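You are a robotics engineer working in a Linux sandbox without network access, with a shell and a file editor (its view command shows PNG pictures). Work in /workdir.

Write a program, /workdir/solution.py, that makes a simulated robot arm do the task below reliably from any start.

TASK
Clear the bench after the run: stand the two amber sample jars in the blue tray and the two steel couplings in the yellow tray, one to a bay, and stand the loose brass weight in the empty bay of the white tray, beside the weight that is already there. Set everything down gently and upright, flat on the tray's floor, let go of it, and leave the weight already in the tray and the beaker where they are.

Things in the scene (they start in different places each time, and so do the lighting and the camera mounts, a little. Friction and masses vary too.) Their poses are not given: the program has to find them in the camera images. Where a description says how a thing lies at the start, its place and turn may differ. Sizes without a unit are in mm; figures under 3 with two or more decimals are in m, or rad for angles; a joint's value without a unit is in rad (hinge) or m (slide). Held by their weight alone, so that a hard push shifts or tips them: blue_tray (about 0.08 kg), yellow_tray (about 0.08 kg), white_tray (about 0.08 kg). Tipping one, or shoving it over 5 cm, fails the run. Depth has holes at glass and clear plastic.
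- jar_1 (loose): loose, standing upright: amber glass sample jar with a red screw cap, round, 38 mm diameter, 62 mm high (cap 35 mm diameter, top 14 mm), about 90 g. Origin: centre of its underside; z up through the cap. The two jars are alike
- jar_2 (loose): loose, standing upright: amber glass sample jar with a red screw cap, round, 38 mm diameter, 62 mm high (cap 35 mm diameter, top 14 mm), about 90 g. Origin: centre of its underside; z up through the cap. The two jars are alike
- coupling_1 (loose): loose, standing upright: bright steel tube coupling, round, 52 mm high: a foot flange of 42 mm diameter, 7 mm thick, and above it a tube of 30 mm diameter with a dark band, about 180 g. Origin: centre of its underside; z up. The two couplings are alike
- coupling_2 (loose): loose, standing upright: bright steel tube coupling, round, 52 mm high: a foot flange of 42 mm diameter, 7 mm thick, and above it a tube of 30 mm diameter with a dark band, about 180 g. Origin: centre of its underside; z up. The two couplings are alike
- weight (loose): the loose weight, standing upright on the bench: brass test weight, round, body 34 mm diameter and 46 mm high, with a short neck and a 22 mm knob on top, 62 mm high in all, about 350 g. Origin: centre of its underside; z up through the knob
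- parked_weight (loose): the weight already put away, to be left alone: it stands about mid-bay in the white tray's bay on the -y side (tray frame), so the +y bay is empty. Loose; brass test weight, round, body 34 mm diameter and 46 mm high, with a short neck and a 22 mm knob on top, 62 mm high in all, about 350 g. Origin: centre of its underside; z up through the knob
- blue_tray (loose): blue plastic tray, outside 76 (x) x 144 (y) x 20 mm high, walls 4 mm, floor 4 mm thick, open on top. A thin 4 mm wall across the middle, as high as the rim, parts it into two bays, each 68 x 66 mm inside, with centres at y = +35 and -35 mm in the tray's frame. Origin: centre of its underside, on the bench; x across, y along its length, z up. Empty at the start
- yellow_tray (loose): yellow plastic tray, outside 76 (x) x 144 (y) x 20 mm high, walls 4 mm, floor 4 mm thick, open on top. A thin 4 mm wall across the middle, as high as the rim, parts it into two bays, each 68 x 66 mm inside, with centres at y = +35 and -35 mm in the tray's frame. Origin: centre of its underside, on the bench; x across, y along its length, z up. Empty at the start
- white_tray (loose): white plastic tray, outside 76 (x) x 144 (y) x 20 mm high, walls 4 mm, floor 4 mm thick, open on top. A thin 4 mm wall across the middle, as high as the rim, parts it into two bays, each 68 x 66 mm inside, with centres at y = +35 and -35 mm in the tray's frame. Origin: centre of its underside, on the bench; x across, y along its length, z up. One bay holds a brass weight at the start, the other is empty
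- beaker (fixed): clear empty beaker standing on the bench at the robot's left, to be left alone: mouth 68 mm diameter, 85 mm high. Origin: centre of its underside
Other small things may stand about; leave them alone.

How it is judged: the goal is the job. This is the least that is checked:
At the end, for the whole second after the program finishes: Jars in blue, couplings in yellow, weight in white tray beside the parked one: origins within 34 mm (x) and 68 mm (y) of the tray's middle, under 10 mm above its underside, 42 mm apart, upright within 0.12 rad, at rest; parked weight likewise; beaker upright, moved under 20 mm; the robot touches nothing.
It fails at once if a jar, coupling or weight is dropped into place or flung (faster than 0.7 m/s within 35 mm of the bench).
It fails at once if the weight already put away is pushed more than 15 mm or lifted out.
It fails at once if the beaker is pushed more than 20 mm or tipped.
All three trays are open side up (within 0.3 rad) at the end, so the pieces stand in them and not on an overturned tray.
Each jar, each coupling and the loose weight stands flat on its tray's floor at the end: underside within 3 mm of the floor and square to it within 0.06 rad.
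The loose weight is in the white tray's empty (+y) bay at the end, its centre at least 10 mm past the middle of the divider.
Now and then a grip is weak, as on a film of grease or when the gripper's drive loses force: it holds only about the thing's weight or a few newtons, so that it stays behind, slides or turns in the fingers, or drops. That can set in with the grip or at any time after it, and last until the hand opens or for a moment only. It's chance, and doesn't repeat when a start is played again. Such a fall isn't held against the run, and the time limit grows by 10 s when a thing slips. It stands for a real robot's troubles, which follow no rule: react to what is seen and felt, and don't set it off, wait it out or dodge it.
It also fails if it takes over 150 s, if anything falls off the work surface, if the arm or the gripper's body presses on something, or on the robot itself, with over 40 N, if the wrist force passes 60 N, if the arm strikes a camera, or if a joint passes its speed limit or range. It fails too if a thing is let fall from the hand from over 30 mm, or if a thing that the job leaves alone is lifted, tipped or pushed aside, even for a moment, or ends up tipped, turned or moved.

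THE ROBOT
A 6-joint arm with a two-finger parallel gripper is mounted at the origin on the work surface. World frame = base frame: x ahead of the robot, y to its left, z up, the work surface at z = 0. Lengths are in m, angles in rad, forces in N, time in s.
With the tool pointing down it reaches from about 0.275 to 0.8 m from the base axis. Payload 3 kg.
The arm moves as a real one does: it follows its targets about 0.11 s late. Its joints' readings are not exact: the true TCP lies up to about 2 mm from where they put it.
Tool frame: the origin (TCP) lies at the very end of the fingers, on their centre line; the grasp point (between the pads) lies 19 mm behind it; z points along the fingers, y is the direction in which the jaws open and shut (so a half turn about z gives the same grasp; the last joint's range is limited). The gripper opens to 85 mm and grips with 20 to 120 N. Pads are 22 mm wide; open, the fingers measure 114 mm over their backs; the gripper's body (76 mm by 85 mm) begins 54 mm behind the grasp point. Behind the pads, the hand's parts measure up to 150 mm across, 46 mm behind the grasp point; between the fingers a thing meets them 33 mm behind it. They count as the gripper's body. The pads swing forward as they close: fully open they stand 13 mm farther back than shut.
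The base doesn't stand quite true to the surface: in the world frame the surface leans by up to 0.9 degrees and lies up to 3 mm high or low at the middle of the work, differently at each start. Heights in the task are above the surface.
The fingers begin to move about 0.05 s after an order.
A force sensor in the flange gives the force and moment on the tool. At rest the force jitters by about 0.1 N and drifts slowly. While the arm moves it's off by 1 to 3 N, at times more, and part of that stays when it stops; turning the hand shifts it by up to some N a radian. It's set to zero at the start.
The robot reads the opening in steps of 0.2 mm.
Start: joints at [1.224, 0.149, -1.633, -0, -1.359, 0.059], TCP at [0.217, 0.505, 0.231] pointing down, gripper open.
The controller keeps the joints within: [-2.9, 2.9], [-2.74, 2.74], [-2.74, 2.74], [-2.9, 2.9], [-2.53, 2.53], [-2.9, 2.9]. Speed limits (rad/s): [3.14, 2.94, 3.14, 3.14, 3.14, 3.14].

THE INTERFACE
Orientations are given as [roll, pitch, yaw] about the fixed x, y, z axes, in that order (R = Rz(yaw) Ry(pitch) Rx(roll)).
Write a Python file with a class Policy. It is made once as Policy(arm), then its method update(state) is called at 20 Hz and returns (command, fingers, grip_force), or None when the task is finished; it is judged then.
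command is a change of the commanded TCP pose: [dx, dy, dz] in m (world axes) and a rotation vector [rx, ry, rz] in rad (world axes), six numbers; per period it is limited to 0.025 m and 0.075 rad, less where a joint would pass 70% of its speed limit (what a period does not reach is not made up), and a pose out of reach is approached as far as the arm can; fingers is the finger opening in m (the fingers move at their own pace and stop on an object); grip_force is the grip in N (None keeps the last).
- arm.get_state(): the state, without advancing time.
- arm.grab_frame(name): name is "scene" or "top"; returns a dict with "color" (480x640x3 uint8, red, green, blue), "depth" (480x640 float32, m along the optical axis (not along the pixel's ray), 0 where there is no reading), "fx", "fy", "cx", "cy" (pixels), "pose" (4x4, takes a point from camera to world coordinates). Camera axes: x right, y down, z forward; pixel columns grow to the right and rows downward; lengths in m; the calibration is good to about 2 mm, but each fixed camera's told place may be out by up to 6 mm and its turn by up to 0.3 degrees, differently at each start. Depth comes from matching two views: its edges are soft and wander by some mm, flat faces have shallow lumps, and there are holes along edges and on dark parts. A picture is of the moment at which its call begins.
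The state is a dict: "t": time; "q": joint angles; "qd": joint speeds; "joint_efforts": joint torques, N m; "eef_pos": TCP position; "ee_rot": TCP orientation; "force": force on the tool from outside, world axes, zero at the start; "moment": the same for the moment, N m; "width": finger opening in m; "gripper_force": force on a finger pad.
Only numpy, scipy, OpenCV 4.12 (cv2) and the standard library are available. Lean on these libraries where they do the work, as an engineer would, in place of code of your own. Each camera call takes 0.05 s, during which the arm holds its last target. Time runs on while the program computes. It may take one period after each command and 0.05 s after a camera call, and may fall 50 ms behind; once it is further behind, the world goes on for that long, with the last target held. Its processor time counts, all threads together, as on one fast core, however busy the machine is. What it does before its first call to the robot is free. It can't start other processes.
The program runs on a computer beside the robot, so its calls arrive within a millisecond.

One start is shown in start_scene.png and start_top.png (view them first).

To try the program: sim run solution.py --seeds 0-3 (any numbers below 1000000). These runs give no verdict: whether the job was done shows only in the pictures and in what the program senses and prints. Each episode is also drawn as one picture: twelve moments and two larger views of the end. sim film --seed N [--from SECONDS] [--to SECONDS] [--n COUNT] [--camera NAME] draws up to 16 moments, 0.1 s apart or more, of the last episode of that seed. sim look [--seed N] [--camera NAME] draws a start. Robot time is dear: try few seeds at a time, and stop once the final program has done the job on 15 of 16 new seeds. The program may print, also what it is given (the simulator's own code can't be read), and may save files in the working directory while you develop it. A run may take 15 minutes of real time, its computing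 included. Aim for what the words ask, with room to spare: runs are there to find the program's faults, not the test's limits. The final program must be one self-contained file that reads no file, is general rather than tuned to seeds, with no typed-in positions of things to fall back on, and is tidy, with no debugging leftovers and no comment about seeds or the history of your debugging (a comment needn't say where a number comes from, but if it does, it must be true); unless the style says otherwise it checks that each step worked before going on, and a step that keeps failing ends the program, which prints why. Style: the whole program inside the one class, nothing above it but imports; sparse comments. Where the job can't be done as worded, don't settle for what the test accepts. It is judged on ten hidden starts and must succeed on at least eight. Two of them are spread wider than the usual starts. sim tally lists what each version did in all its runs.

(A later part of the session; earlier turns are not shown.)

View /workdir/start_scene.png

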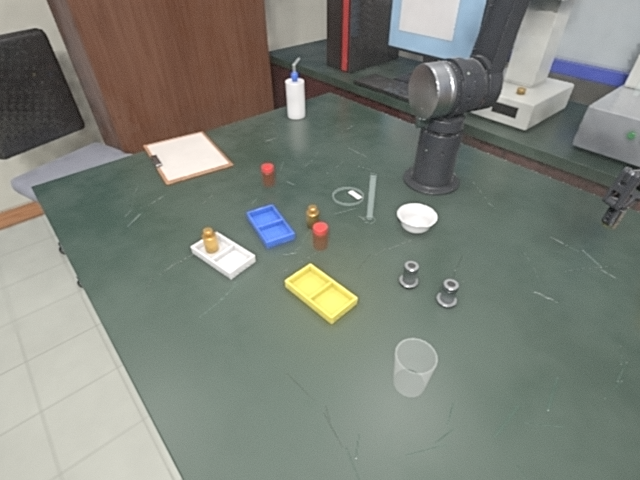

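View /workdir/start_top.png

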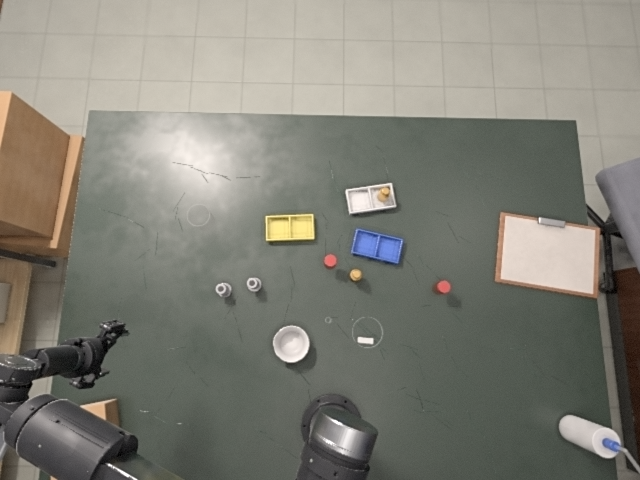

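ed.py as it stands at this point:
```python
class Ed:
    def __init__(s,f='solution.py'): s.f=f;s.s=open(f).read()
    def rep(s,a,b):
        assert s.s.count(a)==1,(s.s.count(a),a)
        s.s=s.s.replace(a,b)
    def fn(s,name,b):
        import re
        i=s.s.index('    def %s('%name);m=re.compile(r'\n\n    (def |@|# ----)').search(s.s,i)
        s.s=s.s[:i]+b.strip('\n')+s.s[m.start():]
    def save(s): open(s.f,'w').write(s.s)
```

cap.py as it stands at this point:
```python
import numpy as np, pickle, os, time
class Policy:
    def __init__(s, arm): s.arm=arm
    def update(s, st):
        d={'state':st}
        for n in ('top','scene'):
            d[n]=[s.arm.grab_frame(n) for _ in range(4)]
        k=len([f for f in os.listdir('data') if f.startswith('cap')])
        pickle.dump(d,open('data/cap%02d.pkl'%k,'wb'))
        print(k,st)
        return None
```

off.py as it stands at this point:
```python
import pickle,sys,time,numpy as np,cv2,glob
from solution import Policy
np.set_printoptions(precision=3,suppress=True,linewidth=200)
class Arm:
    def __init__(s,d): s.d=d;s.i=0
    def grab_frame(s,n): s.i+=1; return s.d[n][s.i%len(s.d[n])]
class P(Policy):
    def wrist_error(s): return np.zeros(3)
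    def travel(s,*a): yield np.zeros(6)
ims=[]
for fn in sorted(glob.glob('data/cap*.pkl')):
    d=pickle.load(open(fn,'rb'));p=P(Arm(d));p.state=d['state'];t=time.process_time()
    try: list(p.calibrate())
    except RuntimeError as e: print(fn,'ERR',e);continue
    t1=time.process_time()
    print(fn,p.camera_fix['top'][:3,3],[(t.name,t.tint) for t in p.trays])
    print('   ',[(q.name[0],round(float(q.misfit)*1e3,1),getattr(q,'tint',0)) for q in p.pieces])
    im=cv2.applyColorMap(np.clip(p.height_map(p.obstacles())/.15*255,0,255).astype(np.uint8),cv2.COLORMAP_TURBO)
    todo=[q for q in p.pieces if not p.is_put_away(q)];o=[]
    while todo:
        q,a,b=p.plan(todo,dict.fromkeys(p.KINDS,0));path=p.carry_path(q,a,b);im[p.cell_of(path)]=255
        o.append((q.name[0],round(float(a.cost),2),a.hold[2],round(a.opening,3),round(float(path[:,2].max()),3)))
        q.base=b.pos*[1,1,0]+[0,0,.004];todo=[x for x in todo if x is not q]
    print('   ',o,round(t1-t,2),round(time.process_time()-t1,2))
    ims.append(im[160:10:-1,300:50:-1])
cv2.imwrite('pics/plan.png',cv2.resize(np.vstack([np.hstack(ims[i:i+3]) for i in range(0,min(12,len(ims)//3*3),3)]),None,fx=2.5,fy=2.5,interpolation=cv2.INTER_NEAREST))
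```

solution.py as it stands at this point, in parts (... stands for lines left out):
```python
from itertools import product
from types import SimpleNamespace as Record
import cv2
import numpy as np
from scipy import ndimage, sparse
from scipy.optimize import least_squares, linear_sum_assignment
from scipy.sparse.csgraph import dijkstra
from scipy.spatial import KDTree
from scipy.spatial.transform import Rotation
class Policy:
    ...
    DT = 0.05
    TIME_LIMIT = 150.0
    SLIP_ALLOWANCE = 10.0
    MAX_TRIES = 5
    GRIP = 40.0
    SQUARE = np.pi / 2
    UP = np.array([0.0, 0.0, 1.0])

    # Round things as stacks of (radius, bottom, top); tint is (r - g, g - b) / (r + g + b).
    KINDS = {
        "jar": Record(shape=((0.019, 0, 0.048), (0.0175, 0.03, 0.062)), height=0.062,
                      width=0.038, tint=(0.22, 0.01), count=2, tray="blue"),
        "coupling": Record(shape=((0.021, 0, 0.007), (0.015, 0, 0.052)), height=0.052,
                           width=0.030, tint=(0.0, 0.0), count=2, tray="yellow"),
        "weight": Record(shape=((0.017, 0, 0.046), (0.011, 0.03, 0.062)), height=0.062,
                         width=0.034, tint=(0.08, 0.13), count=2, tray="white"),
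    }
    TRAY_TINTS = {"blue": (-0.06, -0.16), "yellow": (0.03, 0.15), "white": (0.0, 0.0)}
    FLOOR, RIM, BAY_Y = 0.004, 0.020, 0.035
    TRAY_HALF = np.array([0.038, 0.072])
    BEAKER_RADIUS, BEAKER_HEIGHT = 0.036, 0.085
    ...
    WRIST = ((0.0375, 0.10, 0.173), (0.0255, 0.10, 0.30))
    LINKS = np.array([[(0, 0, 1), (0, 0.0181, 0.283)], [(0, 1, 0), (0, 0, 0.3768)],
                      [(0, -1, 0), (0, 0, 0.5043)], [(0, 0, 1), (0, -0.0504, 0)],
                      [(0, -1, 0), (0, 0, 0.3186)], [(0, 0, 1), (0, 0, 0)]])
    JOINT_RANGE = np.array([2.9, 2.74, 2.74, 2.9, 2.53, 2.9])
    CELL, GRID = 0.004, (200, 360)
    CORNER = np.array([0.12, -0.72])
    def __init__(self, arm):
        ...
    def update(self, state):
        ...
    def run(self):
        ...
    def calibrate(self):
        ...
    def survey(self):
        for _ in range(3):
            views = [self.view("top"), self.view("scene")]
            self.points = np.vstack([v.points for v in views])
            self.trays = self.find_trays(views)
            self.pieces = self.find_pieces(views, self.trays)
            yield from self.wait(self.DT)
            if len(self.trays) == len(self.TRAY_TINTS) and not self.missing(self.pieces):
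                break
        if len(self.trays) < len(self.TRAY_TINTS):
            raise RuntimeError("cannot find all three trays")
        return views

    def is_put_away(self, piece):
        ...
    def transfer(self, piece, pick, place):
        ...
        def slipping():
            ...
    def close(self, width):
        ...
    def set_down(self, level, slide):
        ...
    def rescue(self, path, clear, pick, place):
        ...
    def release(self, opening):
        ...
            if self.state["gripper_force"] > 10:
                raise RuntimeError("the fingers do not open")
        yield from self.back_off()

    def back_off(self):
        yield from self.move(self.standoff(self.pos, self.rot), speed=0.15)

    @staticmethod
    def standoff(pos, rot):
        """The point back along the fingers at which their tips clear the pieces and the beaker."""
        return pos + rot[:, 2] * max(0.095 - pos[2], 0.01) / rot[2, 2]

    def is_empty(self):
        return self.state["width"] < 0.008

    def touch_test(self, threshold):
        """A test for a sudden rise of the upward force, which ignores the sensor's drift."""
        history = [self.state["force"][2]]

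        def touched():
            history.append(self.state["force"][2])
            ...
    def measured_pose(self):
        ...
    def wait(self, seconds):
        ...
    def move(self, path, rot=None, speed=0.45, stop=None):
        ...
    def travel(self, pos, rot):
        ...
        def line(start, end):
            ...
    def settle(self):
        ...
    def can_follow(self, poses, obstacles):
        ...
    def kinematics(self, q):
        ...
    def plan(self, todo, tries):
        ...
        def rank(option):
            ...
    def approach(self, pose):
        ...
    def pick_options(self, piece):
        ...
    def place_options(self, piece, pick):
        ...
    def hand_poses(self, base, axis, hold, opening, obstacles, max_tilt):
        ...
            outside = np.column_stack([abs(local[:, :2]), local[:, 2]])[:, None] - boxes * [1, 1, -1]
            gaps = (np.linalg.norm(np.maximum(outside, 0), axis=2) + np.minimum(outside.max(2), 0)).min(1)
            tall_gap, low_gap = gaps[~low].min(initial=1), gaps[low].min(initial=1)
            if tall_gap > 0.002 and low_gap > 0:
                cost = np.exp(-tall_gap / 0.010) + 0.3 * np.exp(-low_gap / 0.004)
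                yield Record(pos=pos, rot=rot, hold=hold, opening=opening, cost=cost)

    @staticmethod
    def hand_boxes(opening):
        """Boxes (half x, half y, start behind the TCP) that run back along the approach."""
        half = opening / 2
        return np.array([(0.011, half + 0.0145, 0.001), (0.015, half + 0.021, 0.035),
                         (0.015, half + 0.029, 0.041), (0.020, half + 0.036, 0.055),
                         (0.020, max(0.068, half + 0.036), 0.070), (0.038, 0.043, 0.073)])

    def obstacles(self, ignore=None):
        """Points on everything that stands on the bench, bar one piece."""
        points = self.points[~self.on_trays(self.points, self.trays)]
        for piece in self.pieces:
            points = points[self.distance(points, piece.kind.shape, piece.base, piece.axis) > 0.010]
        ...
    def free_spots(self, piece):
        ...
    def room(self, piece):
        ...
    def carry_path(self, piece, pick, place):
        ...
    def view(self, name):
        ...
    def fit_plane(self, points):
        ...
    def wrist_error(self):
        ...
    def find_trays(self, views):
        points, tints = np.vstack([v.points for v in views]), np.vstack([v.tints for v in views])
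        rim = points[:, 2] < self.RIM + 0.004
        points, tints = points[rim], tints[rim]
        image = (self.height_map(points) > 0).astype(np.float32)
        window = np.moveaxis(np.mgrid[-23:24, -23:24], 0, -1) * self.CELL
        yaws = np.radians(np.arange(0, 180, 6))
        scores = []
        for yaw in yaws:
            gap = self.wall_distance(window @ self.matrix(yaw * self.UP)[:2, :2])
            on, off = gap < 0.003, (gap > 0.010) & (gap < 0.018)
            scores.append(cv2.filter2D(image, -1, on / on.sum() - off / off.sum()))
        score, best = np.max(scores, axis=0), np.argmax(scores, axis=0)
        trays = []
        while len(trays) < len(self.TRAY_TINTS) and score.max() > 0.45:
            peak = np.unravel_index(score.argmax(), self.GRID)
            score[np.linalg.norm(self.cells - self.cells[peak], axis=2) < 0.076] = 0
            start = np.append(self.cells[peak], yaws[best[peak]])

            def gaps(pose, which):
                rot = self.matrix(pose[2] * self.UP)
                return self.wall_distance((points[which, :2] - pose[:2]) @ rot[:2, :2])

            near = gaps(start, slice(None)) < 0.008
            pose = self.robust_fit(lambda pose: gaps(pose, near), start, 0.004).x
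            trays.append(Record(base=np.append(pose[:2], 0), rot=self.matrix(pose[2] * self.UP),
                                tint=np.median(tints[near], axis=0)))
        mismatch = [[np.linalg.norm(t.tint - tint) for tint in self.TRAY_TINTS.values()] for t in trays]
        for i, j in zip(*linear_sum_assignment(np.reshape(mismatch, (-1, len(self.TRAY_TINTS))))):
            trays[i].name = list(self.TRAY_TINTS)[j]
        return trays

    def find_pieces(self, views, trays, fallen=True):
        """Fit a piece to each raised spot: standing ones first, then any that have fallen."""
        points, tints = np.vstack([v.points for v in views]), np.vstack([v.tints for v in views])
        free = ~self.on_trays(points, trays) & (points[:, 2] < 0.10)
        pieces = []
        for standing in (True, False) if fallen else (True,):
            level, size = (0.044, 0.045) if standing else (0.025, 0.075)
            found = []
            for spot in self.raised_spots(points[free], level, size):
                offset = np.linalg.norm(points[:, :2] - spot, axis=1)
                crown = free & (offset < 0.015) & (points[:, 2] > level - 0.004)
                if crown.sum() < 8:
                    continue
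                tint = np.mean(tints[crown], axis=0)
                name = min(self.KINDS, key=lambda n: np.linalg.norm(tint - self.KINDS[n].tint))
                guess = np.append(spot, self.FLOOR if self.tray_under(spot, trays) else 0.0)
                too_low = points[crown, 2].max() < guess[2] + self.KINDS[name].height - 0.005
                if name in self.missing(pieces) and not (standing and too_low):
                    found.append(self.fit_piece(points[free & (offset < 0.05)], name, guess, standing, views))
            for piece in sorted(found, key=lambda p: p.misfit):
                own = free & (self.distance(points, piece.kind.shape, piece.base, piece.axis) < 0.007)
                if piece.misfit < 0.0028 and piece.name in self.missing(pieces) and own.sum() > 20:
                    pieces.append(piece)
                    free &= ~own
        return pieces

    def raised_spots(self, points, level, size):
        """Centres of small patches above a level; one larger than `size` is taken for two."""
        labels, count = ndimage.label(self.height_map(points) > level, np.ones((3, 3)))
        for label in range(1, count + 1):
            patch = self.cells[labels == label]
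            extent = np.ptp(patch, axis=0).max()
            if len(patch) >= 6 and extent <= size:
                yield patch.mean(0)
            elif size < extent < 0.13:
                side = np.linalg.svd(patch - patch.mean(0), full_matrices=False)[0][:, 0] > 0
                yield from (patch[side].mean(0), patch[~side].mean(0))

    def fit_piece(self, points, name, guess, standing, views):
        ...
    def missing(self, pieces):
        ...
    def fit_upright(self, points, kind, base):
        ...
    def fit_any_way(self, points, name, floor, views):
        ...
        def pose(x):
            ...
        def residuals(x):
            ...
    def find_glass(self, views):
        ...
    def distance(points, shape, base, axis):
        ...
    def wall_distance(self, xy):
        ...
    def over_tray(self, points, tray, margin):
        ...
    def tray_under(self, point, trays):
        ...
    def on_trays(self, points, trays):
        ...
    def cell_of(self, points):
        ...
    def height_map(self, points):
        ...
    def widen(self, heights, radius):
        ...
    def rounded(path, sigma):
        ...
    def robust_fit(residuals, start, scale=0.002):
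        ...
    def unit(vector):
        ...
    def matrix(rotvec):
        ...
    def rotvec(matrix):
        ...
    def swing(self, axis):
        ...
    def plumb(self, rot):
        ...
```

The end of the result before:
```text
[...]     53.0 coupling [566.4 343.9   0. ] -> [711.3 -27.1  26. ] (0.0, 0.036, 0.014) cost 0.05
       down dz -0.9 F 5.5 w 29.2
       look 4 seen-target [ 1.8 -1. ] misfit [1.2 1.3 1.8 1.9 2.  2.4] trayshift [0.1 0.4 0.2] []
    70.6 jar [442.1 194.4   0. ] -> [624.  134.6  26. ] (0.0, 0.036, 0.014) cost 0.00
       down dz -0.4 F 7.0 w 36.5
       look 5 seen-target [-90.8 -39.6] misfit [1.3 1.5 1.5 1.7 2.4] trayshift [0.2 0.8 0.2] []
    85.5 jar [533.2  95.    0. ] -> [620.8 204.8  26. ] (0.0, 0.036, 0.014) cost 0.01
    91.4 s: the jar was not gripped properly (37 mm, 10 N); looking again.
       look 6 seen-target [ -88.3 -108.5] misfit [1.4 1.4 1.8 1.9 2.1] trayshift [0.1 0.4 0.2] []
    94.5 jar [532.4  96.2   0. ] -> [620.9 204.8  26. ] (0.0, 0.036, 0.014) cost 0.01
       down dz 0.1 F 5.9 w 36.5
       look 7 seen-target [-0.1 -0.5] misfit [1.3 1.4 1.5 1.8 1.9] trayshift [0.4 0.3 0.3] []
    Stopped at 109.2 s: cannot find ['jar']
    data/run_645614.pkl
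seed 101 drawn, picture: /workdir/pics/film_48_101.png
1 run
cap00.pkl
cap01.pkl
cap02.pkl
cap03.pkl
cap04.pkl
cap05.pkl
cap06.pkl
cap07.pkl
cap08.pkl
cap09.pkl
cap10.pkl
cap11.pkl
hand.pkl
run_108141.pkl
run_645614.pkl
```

```bash
cd /workdir; python3 - <<'E'
from ed import Ed
e=Ed()
e.rep("""        points, tints = np.vstack([v.points for v in views]), np.vstack([v.tints for v in views])
        free =""","""        points = np.vstack([v.points for v in views])
        free =""")
e.rep("tint = np.mean(tints[crown], axis=0)","tint = self.tint_of(crown, views)")
e.rep("""        points, tints = np.vstack([v.points for v in views]), np.vstack([v.tints for v in views])
        rim = points[:, 2] < self.RIM + 0.004
        points, tints = points[rim], tints[rim]
        image = (self.height_map(points) > 0)""","""        points = np.vstack([v.points for v in views])
        rim = points[:, 2] < self.RIM + 0.004
        image = (self.height_map(points[rim]) > 0)""")
e.rep("near = gaps(start, slice(None)) < 0.008","near = rim & (gaps(start, slice(None)) < 0.008)")
e.rep("tint=np.median(tints[near], axis=0)","tint=self.tint_of(near, views)")
e.rep("""    def raised_spots(""","""    @staticmethod
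    def tint_of(chosen, views):
        \"\"\"Tint of the chosen points in the view where glare has washed it out least.\"\"\"
        parts = np.split(chosen, np.cumsum([len(v.points) for v in views])[:-1])
        return max((np.median(v.tints[part], axis=0) for v, part in zip(views, parts) if part.sum() >= 4),
                   key=np.linalg.norm)

    def raised_spots(""")
e.rep("tint=(0.22, 0.01)","tint=(0.20, 0.01)")
e.save()
E
for i in 103 $(seq 200 215); do sim run cap.py --seeds $i >/dev/null; done
cat > mar.py <<'E'
exec(open('off.py').read().split('ims=[]')[0])
import collections
S=collections.defaultdict(list)
class Q(P):
    def fit_any_way(s,*a): print('  fallback',s.tag,a[1],a[0].mean(0));return super().fit_any_way(*a)
    def survey(s):
        v=yield from super().survey()
        if s.missing(s.pieces): print('MISSING',s.tag)
        for t in s.trays:S[t.name].append(t.tint)
        for p in s.pieces:
            if p.standing:
                c=(np.linalg.norm((s.points-p.base)[:,:2],axis=1)<.015)&(s.points[:,2]>.04)
                S[p.name].append([*s.tint_of(c,v),1e3*(s.points[c,2].max()-p.base[2]-p.kind.height),p.misfit*1e3])
        return v
for fn in sorted(glob.glob('data/cap*.pkl')):
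    d=pickle.load(open(fn,'rb'));p=Q(Arm(d));p.state=d['state'];p.tag=fn;list(p.calibrate())
    todo=[q for q in p.pieces if not p.is_put_away(q)]
    for q in p.pieces: p.points=p.points[p.distance(p.points,q.kind.shape,q.base,q.axis)>.010]
    while todo:
        q,a,b=p.plan(todo,dict.fromkeys(p.KINDS,0));S['plan'].append([a.cost,p.carry_path(q,a,b)[:,2].max(),np.hypot(*a.pos[:2]),np.hypot(*b.pos[:2]),p.glass.max()])
        q.base=b.pos*[1,1,0]+[0,0,.004];todo=[x for x in todo if x is not q]
for fn in glob.glob('data/run*'):
    log,looks,fix,gl=pickle.load(open(fn,'rb'))
    for i,l in enumerate(looks):
        p=Q(Arm(l));p.camera_fix=fix;p.tag=(fn,i);list(p.survey())
for k,v in S.items():print(k,len(v),np.min(v,0),np.max(v,0))
E
OMP_NUM_THREADS=1 python3 mar.py
```

```text
  fallback data/cap21.pkl weight [ 0.552 -0.325  0.047]
  fallback ('data/run_108141.pkl', 1) jar [0.652 0.173 0.034]
  fallback ('data/run_108141.pkl', 2) jar [0.655 0.174 0.035]
  fallback ('data/run_108141.pkl', 3) jar [0.537 0.24  0.027]
  fallback ('data/run_108141.pkl', 4) jar [0.537 0.24  0.026]
  fallback ('data/run_108141.pkl', 5) jar [0.536 0.24  0.026]
  fallback ('data/run_108141.pkl', 6) jar [0.537 0.24  0.026]
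  fallback ('data/run_108141.pkl', 7) jar [0.537 0.24  0.026]
blue 47 [-0.101 -0.238] [-0.036 -0.139]
yellow 47 [0.009 0.119] [0.061 0.203]
white 47 [-0.003  0.008] [0.018 0.027]
coupling 94 [-0.02  -0.002  0.256  1.018] [0.017 0.035 5.525 2.057]
weight 94 [ 0.052  0.102 -0.789  1.15 ] [0.116 0.173 6.74  2.511]
jar 87 [ 0.222 -0.01   0.594  1.004] [0.337 0.012 4.738 2.585]
plan 145 [0.    0.074 0.416 0.516 0.14 ] [0.205 0.074 0.671 0.729 0.15 ]
```

```bash
cd /workdir; python3 - <<'E'
from ed import Ed
e=Ed()
e.rep("""                too_low = points[crown, 2].max() < guess[2] + self.KINDS[name].height - 0.005
                if name in self.missing(pieces) and not (standing and too_low):
""","""                excess = points[crown, 2].max() - guess[2] - self.KINDS[name].height
                if name in self.missing(pieces) and (-0.005 < excess < 0.009 or not standing):
""")
e.rep("piece.misfit < 0.0028","piece.misfit < 0.0033")
e.save()
E
OMP_NUM_THREADS=1 python3 mar.py | grep -v 108141; sim run solution.py --seeds 300-315 | grep -v drawn
```

```text
blue 47 [-0.101 -0.238] [-0.036 -0.139]
yellow 47 [0.009 0.119] [0.061 0.207]
white 47 [-0.003  0.008] [0.018 0.027]
coupling 94 [-0.02  -0.002  0.256  1.018] [0.017 0.035 5.525 2.041]
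weight 94 [ 0.052  0.102 -0.789  1.15 ] [0.116 0.173 6.74  3.019]
jar 87 [ 0.222 -0.01   0.594  1.004] [0.337 0.012 4.738 2.593]
plan 145 [0.    0.074 0.416 0.516 0.14 ] [0.222 0.074 0.671 0.729 0.15 ]
seed 300: ran (82.47 s, 1.67 s of it while the program computed)
  peaks (forces smoothed over 0.04 s; joint_speed as a share of its limit): {'wrist_N': 21.62, 'joint_speed': 0.41}
  printed:
    Done at 81.2 s: every piece stands in its bay.
seed 301: ran (94.49 s, 1.84 s of it while the program computed)
  peaks (forces smoothed over 0.04 s; joint_speed as a share of its limit): {'wrist_N': 20.65, 'joint_speed': 0.55}
  printed:
    26.8 s: the weight was not gripped properly (33 mm, 10 N); looking again.
    Done at 93.2 s: every piece stands in its bay.
seed 302: ran (93.67 s, 4.17 s of it while the program computed)
  peaks (forces smoothed over 0.04 s; joint_speed as a share of its limit): {'wrist_N': 17.95, 'joint_speed': 0.43}
  printed:
    Done at 92.4 s: every piece stands in its bay.
seed 303: ran (89.12 s, 4.72 s of it while the program computed)
  peaks (forces smoothed over 0.04 s; joint_speed as a share of its limit): {'wrist_N': 19.24, 'joint_speed': 0.5}
  printed:
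    Done at 87.8 s: every piece stands in its bay.
seed 304: ran (84.39 s, 1.79 s of it while the program computed)
  peaks (forces smoothed over 0.04 s; joint_speed as a share of its limit): {'wrist_N': 22.21, 'joint_speed': 0.4}
  printed:
    Done at 83.1 s: every piece stands in its bay.
seed 305: stopped at 13.23 s: the force at the wrist passed 60 N (13.23 s, 0.62 s of it while the program computed)
  peaks (forces smoothed over 0.04 s; joint_speed as a share of its limit): {'wrist_N': 60.42, 'joint_speed': 0.31}
seed 306: ran (86.89 s, 1.64 s of it while the program computed)
  peaks (forces smoothed over 0.04 s; joint_speed as a share of its limit): {'wrist_N': 21.81, 'joint_speed': 0.39}
  printed:
    Done at 85.6 s: every piece stands in its bay.
seed 307: ran (86.81 s, 1.66 s of it while the program computed)
  peaks (forces smoothed over 0.04 s; joint_speed as a share of its limit): {'wrist_N': 22.7, 'joint_speed': 0.34}
  printed:
    Done at 85.5 s: every piece stands in its bay.
seed 308: ran (87.24 s, 1.69 s of it while the program computed)
  peaks (forces smoothed over 0.04 s; joint_speed as a share of its limit): {'wrist_N': 20.94, 'joint_speed': 0.54}
  printed:
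    Done at 85.9 s: every piece stands in its bay.
seed 309: ran (99.9 s, 2.05 s of it while the program computed)
  peaks (forces smoothed over 0.04 s; joint_speed as a share of its limit): {'wrist_N': 39.34, 'joint_speed': 0.46}
  printed:
    15.6 s: the coupling slipped in the fingers; looking again.
    Done at 98.6 s: every piece stands in its bay.
seed 310: ran (85.45 s, 1.75 s of it while the program computed)
  peaks (forces smoothed over 0.04 s; joint_speed as a share of its limit): {'wrist_N': 19.16, 'joint_speed': 0.33}
  printed:
    Done at 84.2 s: every piece stands in its bay.
seed 311: ran (99.42 s, 1.92 s of it while the program computed)
  peaks (forces smoothed over 0.04 s; joint_speed as a share of its limit): {'wrist_N': 35.22, 'joint_speed': 0.35}
  printed:
    45.2 s: the coupling slipped in the fingers; looking again.
    Done at 98.1 s: every piece stands in its bay.
seed 312: ran (91.99 s, 1.84 s of it while the program computed)
  peaks (forces smoothed over 0.04 s; joint_speed as a share of its limit): {'wrist_N': 17.37, 'joint_speed': 0.39}
  printed:
    27.3 s: the jar slipped in the fingers; looking again.
    Done at 90.7 s: every piece stands in its bay.
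seed 313: ran (94.94 s, 1.84 s of it while the program computed)
  peaks (forces smoothed over 0.04 s; joint_speed as a share of its limit): {'wrist_N': 29.13, 'joint_speed': 0.54}
  printed:
    43.2 s: the coupling was not gripped properly (30 mm, 6 N); looking again.
    Done at 93.6 s: every piece stands in its bay.
seed 314: ran (83.09 s, 1.79 s of it while the program computed)
  peaks (forces smoothed over 0.04 s; joint_speed as a share of its limit): {'wrist_N': 21.38, 'joint_speed': 0.35}
  printed:
    Done at 81.8 s: every piece stands in its bay.
seed 315: ran (81.07 s, 1.62 s of it while the program computed)
  peaks (forces smoothed over 0.04 s; joint_speed as a share of its limit): {'wrist_N': 20.54, 'joint_speed': 0.4}
  printed:
    Done at 79.8 s: every piece stands in its bay.
16 run
```

```bash
cd /workdir; sim film --seed 305 --from 8.5 --to 13.3 --n 16; cp $(ls -t pics/part* | head -1) pics/cur.png; for i in 302 303 305; do sim run cap.py --seeds $i >/dev/null; done; OMP_NUM_THREADS=1 python3 mar.py | grep -v 108141; OMP_NUM_THREADS=1 python3 off.py | tail -9
```

View /workdir/pics/cur.png

```bash
cd /workdir; python3 - <<'E'
import cv2,glob,numpy as np
cv2.imwrite('pics/cur2.png',np.vstack([cv2.resize(cv2.imread(glob.glob('pics/film_*_%d.png'%s)[0])[675:],None,fx=1.5,fy=1.5) for s in (305,302,303)]))
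E
```

View /workdir/pics/cur2.png

```text
picture: /workdir/pics/part_1_305.png
blue 50 [-0.101 -0.238] [-0.036 -0.136]
yellow 50 [0.009 0.119] [0.066 0.207]
white 50 [-0.003  0.008] [0.018 0.027]
coupling 100 [-0.02  -0.002  0.256  0.957] [0.017 0.035 5.525 2.32 ]
weight 100 [ 0.052  0.102 -0.789  1.15 ] [0.116 0.173 6.74  3.019]
jar 93 [ 0.222 -0.01   0.594  1.004] [0.342 0.012 4.738 2.593]
plan 160 [0.    0.074 0.416 0.516 0.14 ] [0.222 0.074 0.671 0.729 0.15 ]
data/cap29.pkl [-0.008  0.004  0.014] [('yellow', array([0.066, 0.194], dtype=float32)), ('white', array([0.014, 0.013], dtype=float32)), ('blue', array([-0.077, -0.2  ], dtype=float32))]
    [('c', 1.0, 0), ('w', 1.5, 0), ('j', 1.5, 0), ('c', 1.6, 0), ('j', 1.6, 0), ('w', 2.6, 0)]
    [('j', 0.0, 0.014, 0.064, 0.074), ('c', 0.0, 0.014, 0.056, 0.074), ('j', 0.0, 0.014, 0.064, 0.074), ('w', 0.0, 0.014, 0.06, 0.074), ('c', 0.01, 0.014, 0.056, 0.074)] 0.38 0.72
data/cap30.pkl [-0.01  -0.002  0.006] [('blue', array([-0.095, -0.207], dtype=float32)), ('yellow', array([0.06 , 0.177], dtype=float32)), ('white', array([0.003, 0.018], dtype=float32))]
    [('c', 1.4, 0), ('j', 1.4, 0), ('w', 1.5, 0), ('j', 1.6, 0), ('w', 1.9, 0), ('c', 2.3, 0)]
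    [('j', 0.0, 0.014, 0.064, 0.074), ('w', 0.0, 0.014, 0.06, 0.074), ('c', 0.01, 0.014, 0.056, 0.074), ('j', 0.02, 0.014, 0.064, 0.074), ('c', 0.03, 0.014, 0.056, 0.074)] 0.37 0.91
data/cap31.pkl [-0.003 -0.004  0.002] [('blue', array([-0.048, -0.136], dtype=float32)), ('yellow', array([0.032, 0.171], dtype=float32)), ('white', array([0.008, 0.012], dtype=float32))]
    [('j', 1.2, 0), ('w', 1.2, 0), ('c', 1.3, 0), ('c', 1.7, 0), ('j', 1.7, 0), ('w', 1.9, 0)]
    [('j', 0.0, 0.014, 0.064, 0.074), ('c', 0.0, 0.014, 0.056, 0.074), ('w', 0.0, 0.014, 0.06, 0.074), ('j', 0.02, 0.014, 0.064, 0.074), ('c', 0.03, 0.014, 0.056, 0.074)] 0.4 0.9
```

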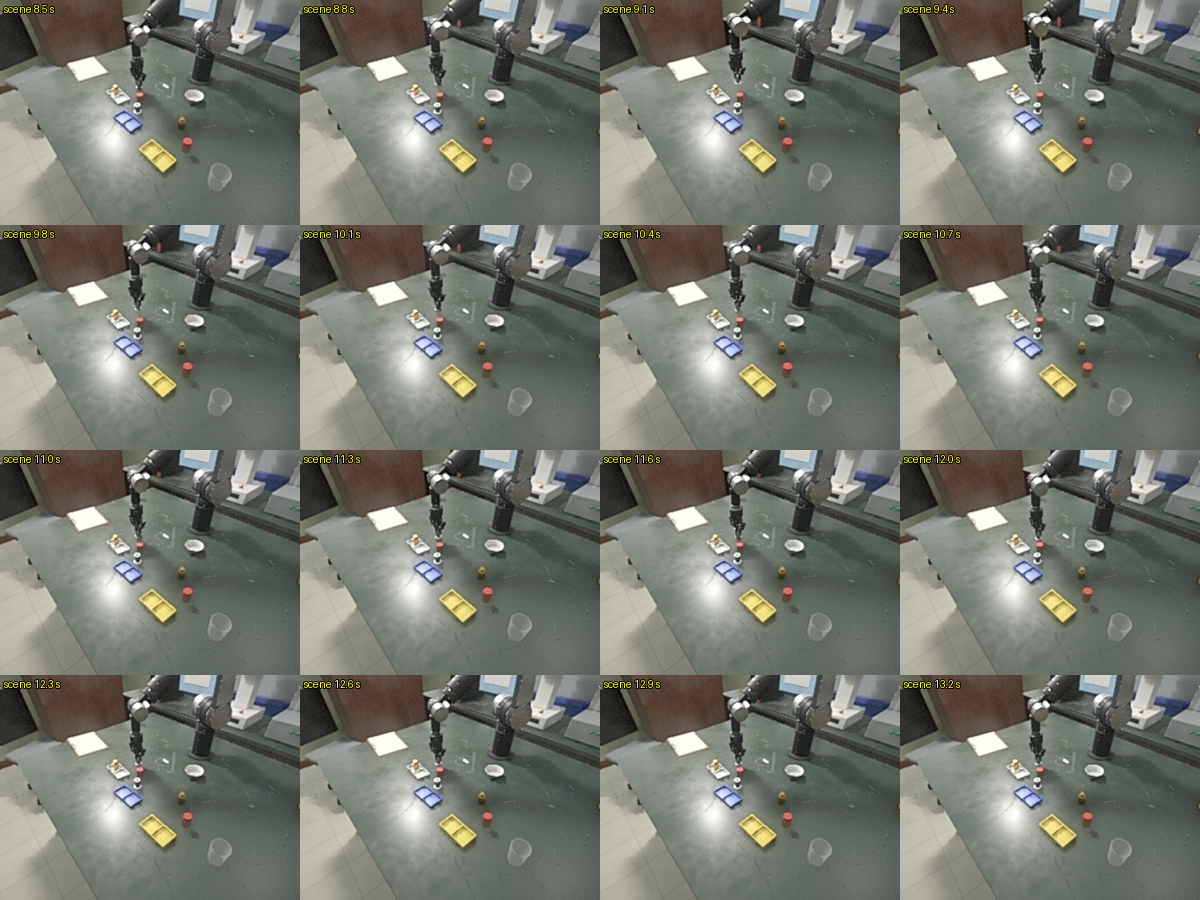

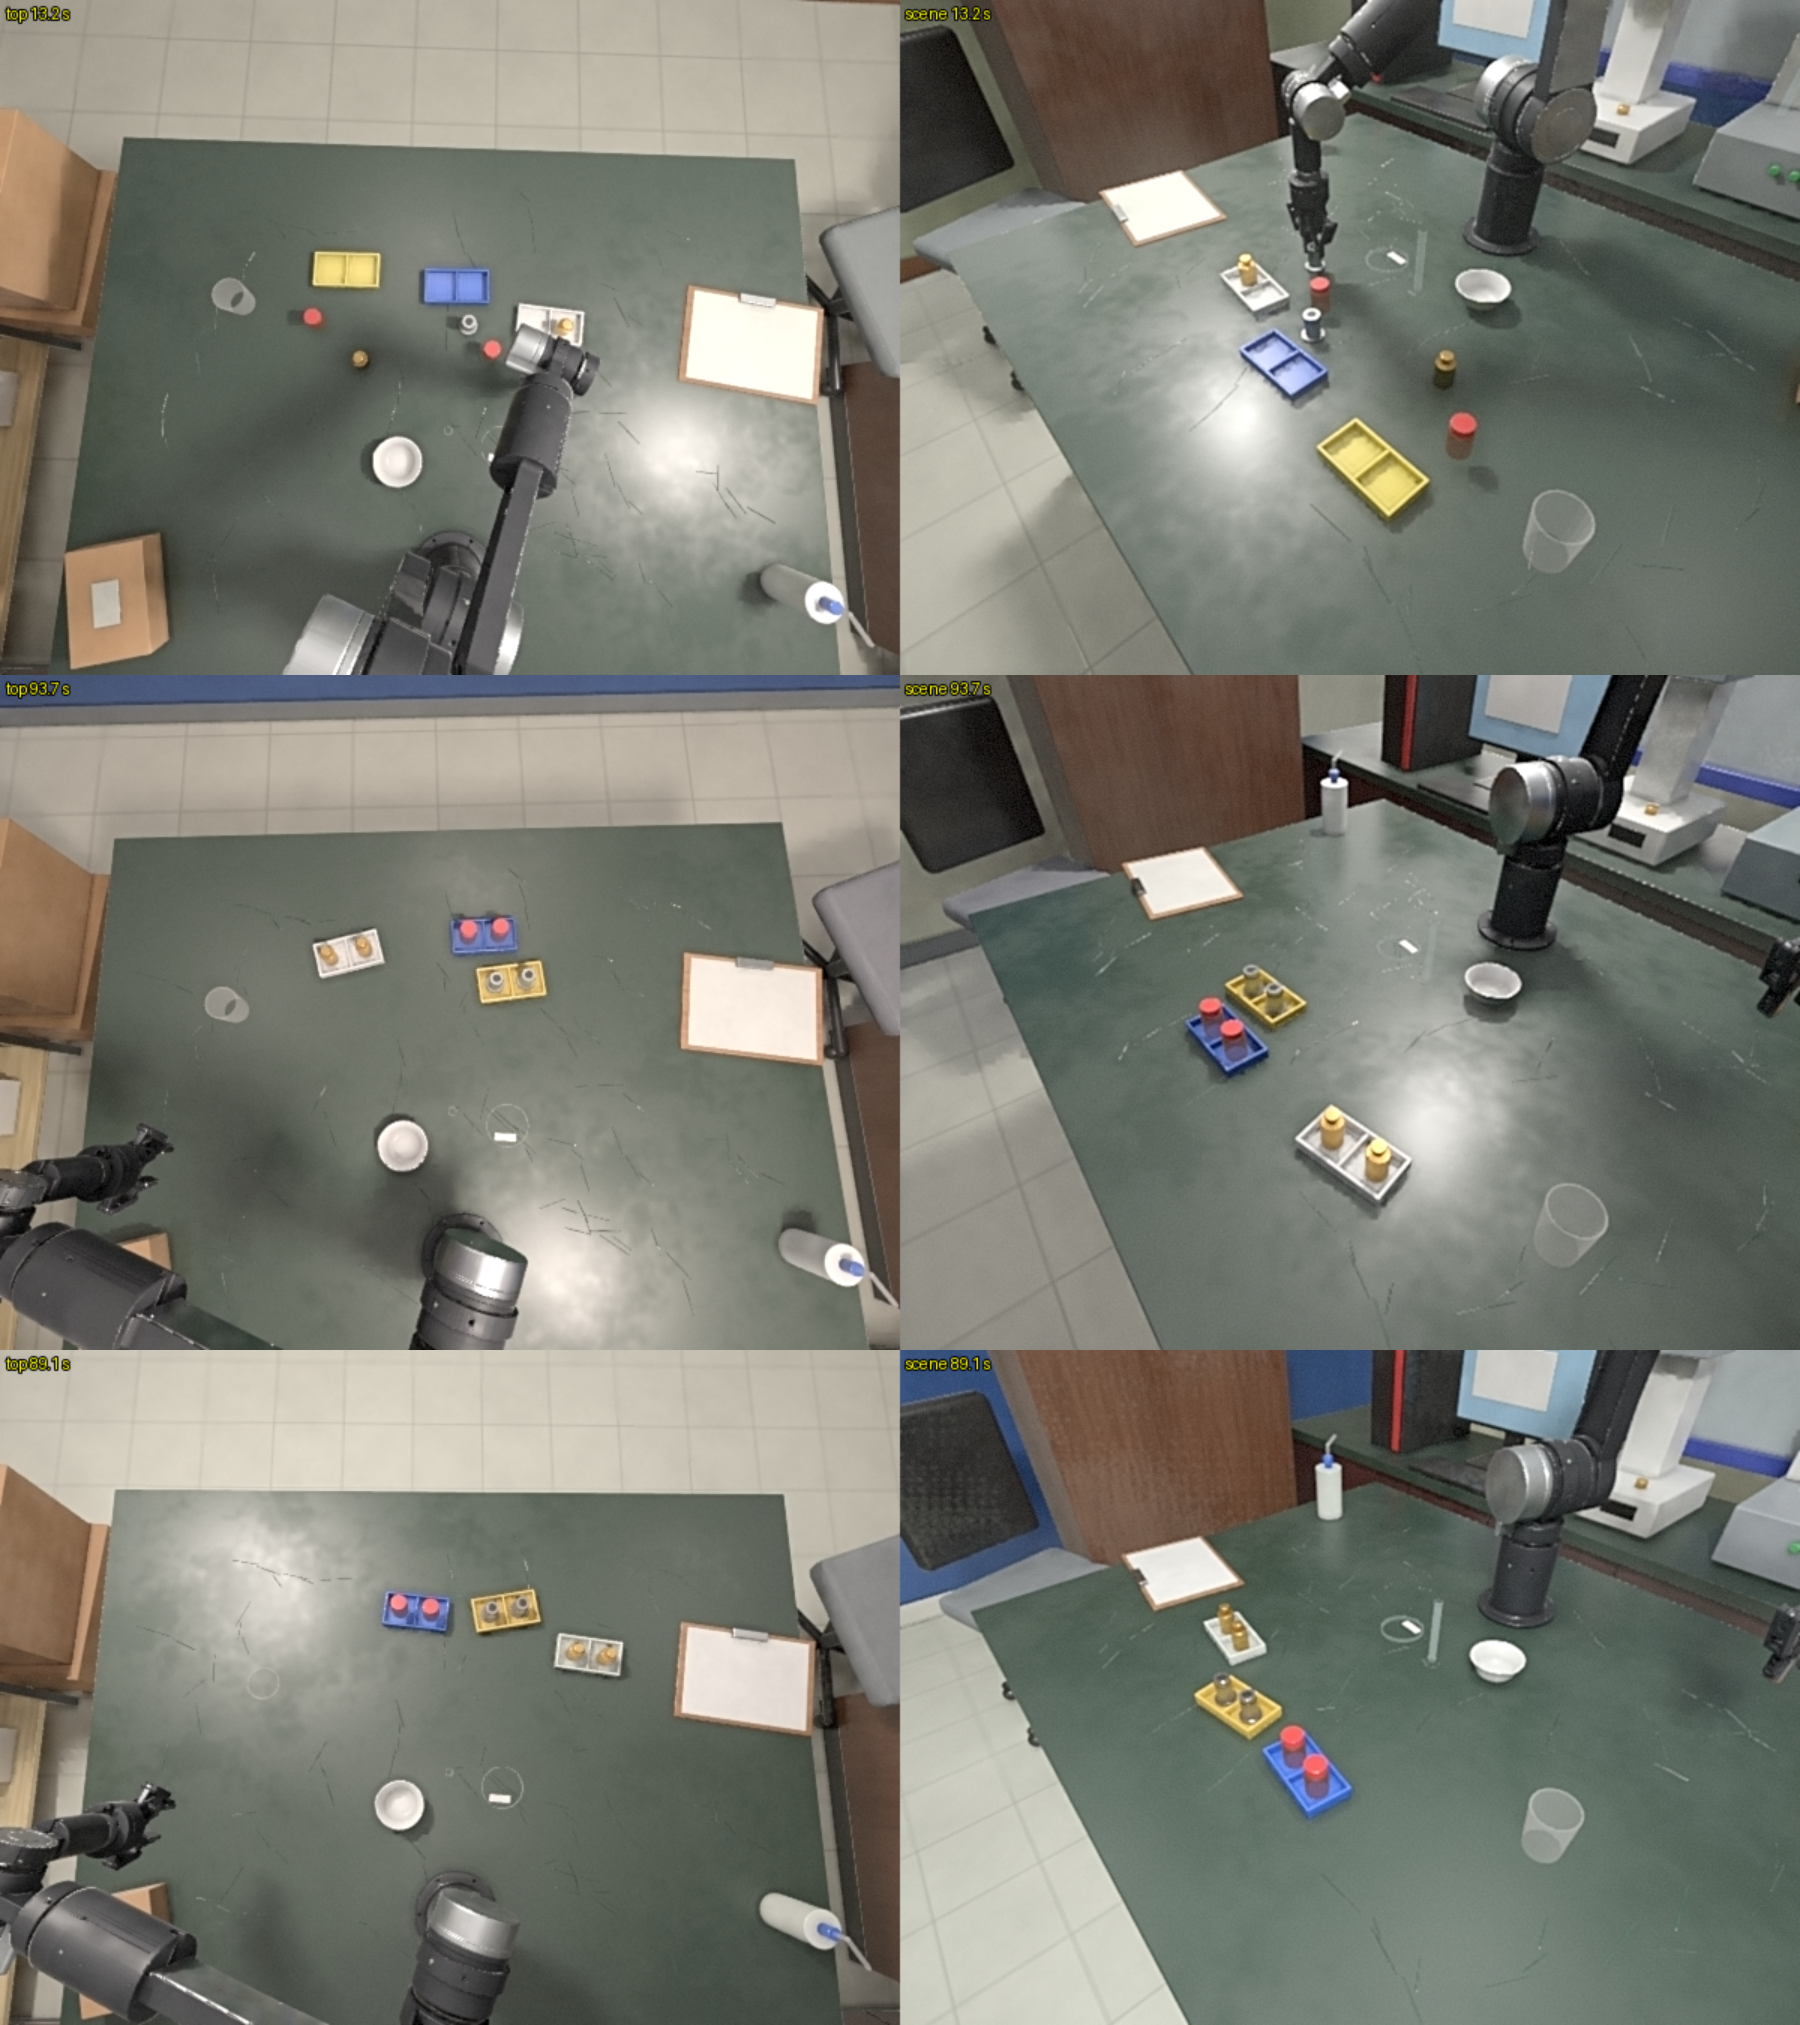

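```bash
cd /workdir; cat > early.py <<'E'

Logged=Policy
class Policy(Logged):
    def run(s):
        yield from s.calibrate()
        for name,slide in (('coupling',.007),('coupling',.02),('weight',.012),('jar',.015)):
            p=min((p for p in s.pieces if p.name==name),key=lambda p:p.base[1]);k=s.pick_options(p)[0];s.fingers=k.opening
            yield from s.travel(s.standoff(k.pos,k.rot),k.rot);yield from s.settle()
            yield from s.move(k.pos+slide*s.UP,speed=.06);yield from s.close(p.kind.width)
            yield from s.move(k.pos+.035*s.UP,speed=.07);yield from s.wait(.25);n=len(s.log)
            yield from s.set_down(k.pos[2],.042);yield from s.release(k.opening)
            L=s.log[n:];i=next(i for i,l in enumerate(L) if l['force'][2]>2)
            print(name,slide,' | '.join('%.1f %.1f F%.0f'%(l['cmd'][2]*1e3,(s.bench_rot.T@(l['eef_pos']-s.bench_pos))[2]*1e3,l['force'][2]) for l in L[i-2:-20]))
E
cat solution.py wrap.py early.py > dev_e.py; sim run dev_e.py --seeds 305
```

```text
seed 305: stopped at 18.62 s: the force at the wrist passed 60 N (18.62 s, 0.38 s of it while the program computed)
  peaks (forces smoothed over 0.04 s; joint_speed as a share of its limit): {'wrist_N': 60.11, 'joint_speed': 0.31}
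  printed:
    wrist [0.7 5.3 1.5] bench z mid -1.6980662350379814
       down dz 7.2 F 58.7 w 29.0
    coupling 0.007 27.6 30.5 F-0 | 26.8 29.7 F-0 | 29.3 29.3 F32 | 29.3 29.3 F41 | 29.3 29.3 F41 | 29.3 29.2 F41 | 29.3 29.3 F41 | 29.3 29.2 F41 | 29.1 29.3 F41 | 28.8 29.3 F41 | 28.6 29.2 F41 | 28.4 29.3 F41 | 28.1 29.3 F41 | 27.9 29.3 F41 | 27.7 29.3 F41 | 27.5 29.2 F41 | 27.2 29.2 F41 | 27.0 29.2 F41 | 26.8 29.2 F41 | 26.5 29.2 F41 | 26.3 29.2 F42 | 26.0 29.2 F43 | 25.8 29.2 F43 | 29.2 29.2 F52 | 29.2 29.2 F58 | 29.2 29.2 F58 | 29.2 28.8 F2 | 29.2 28.7 F1 | 29.2 28.7 F1 | 29.2 28.7 F0
       down dz 20.2 F 61.2 w 27.9
seed 305 drawn, picture: /workdir/pics/film_85_305.png
1 run
```

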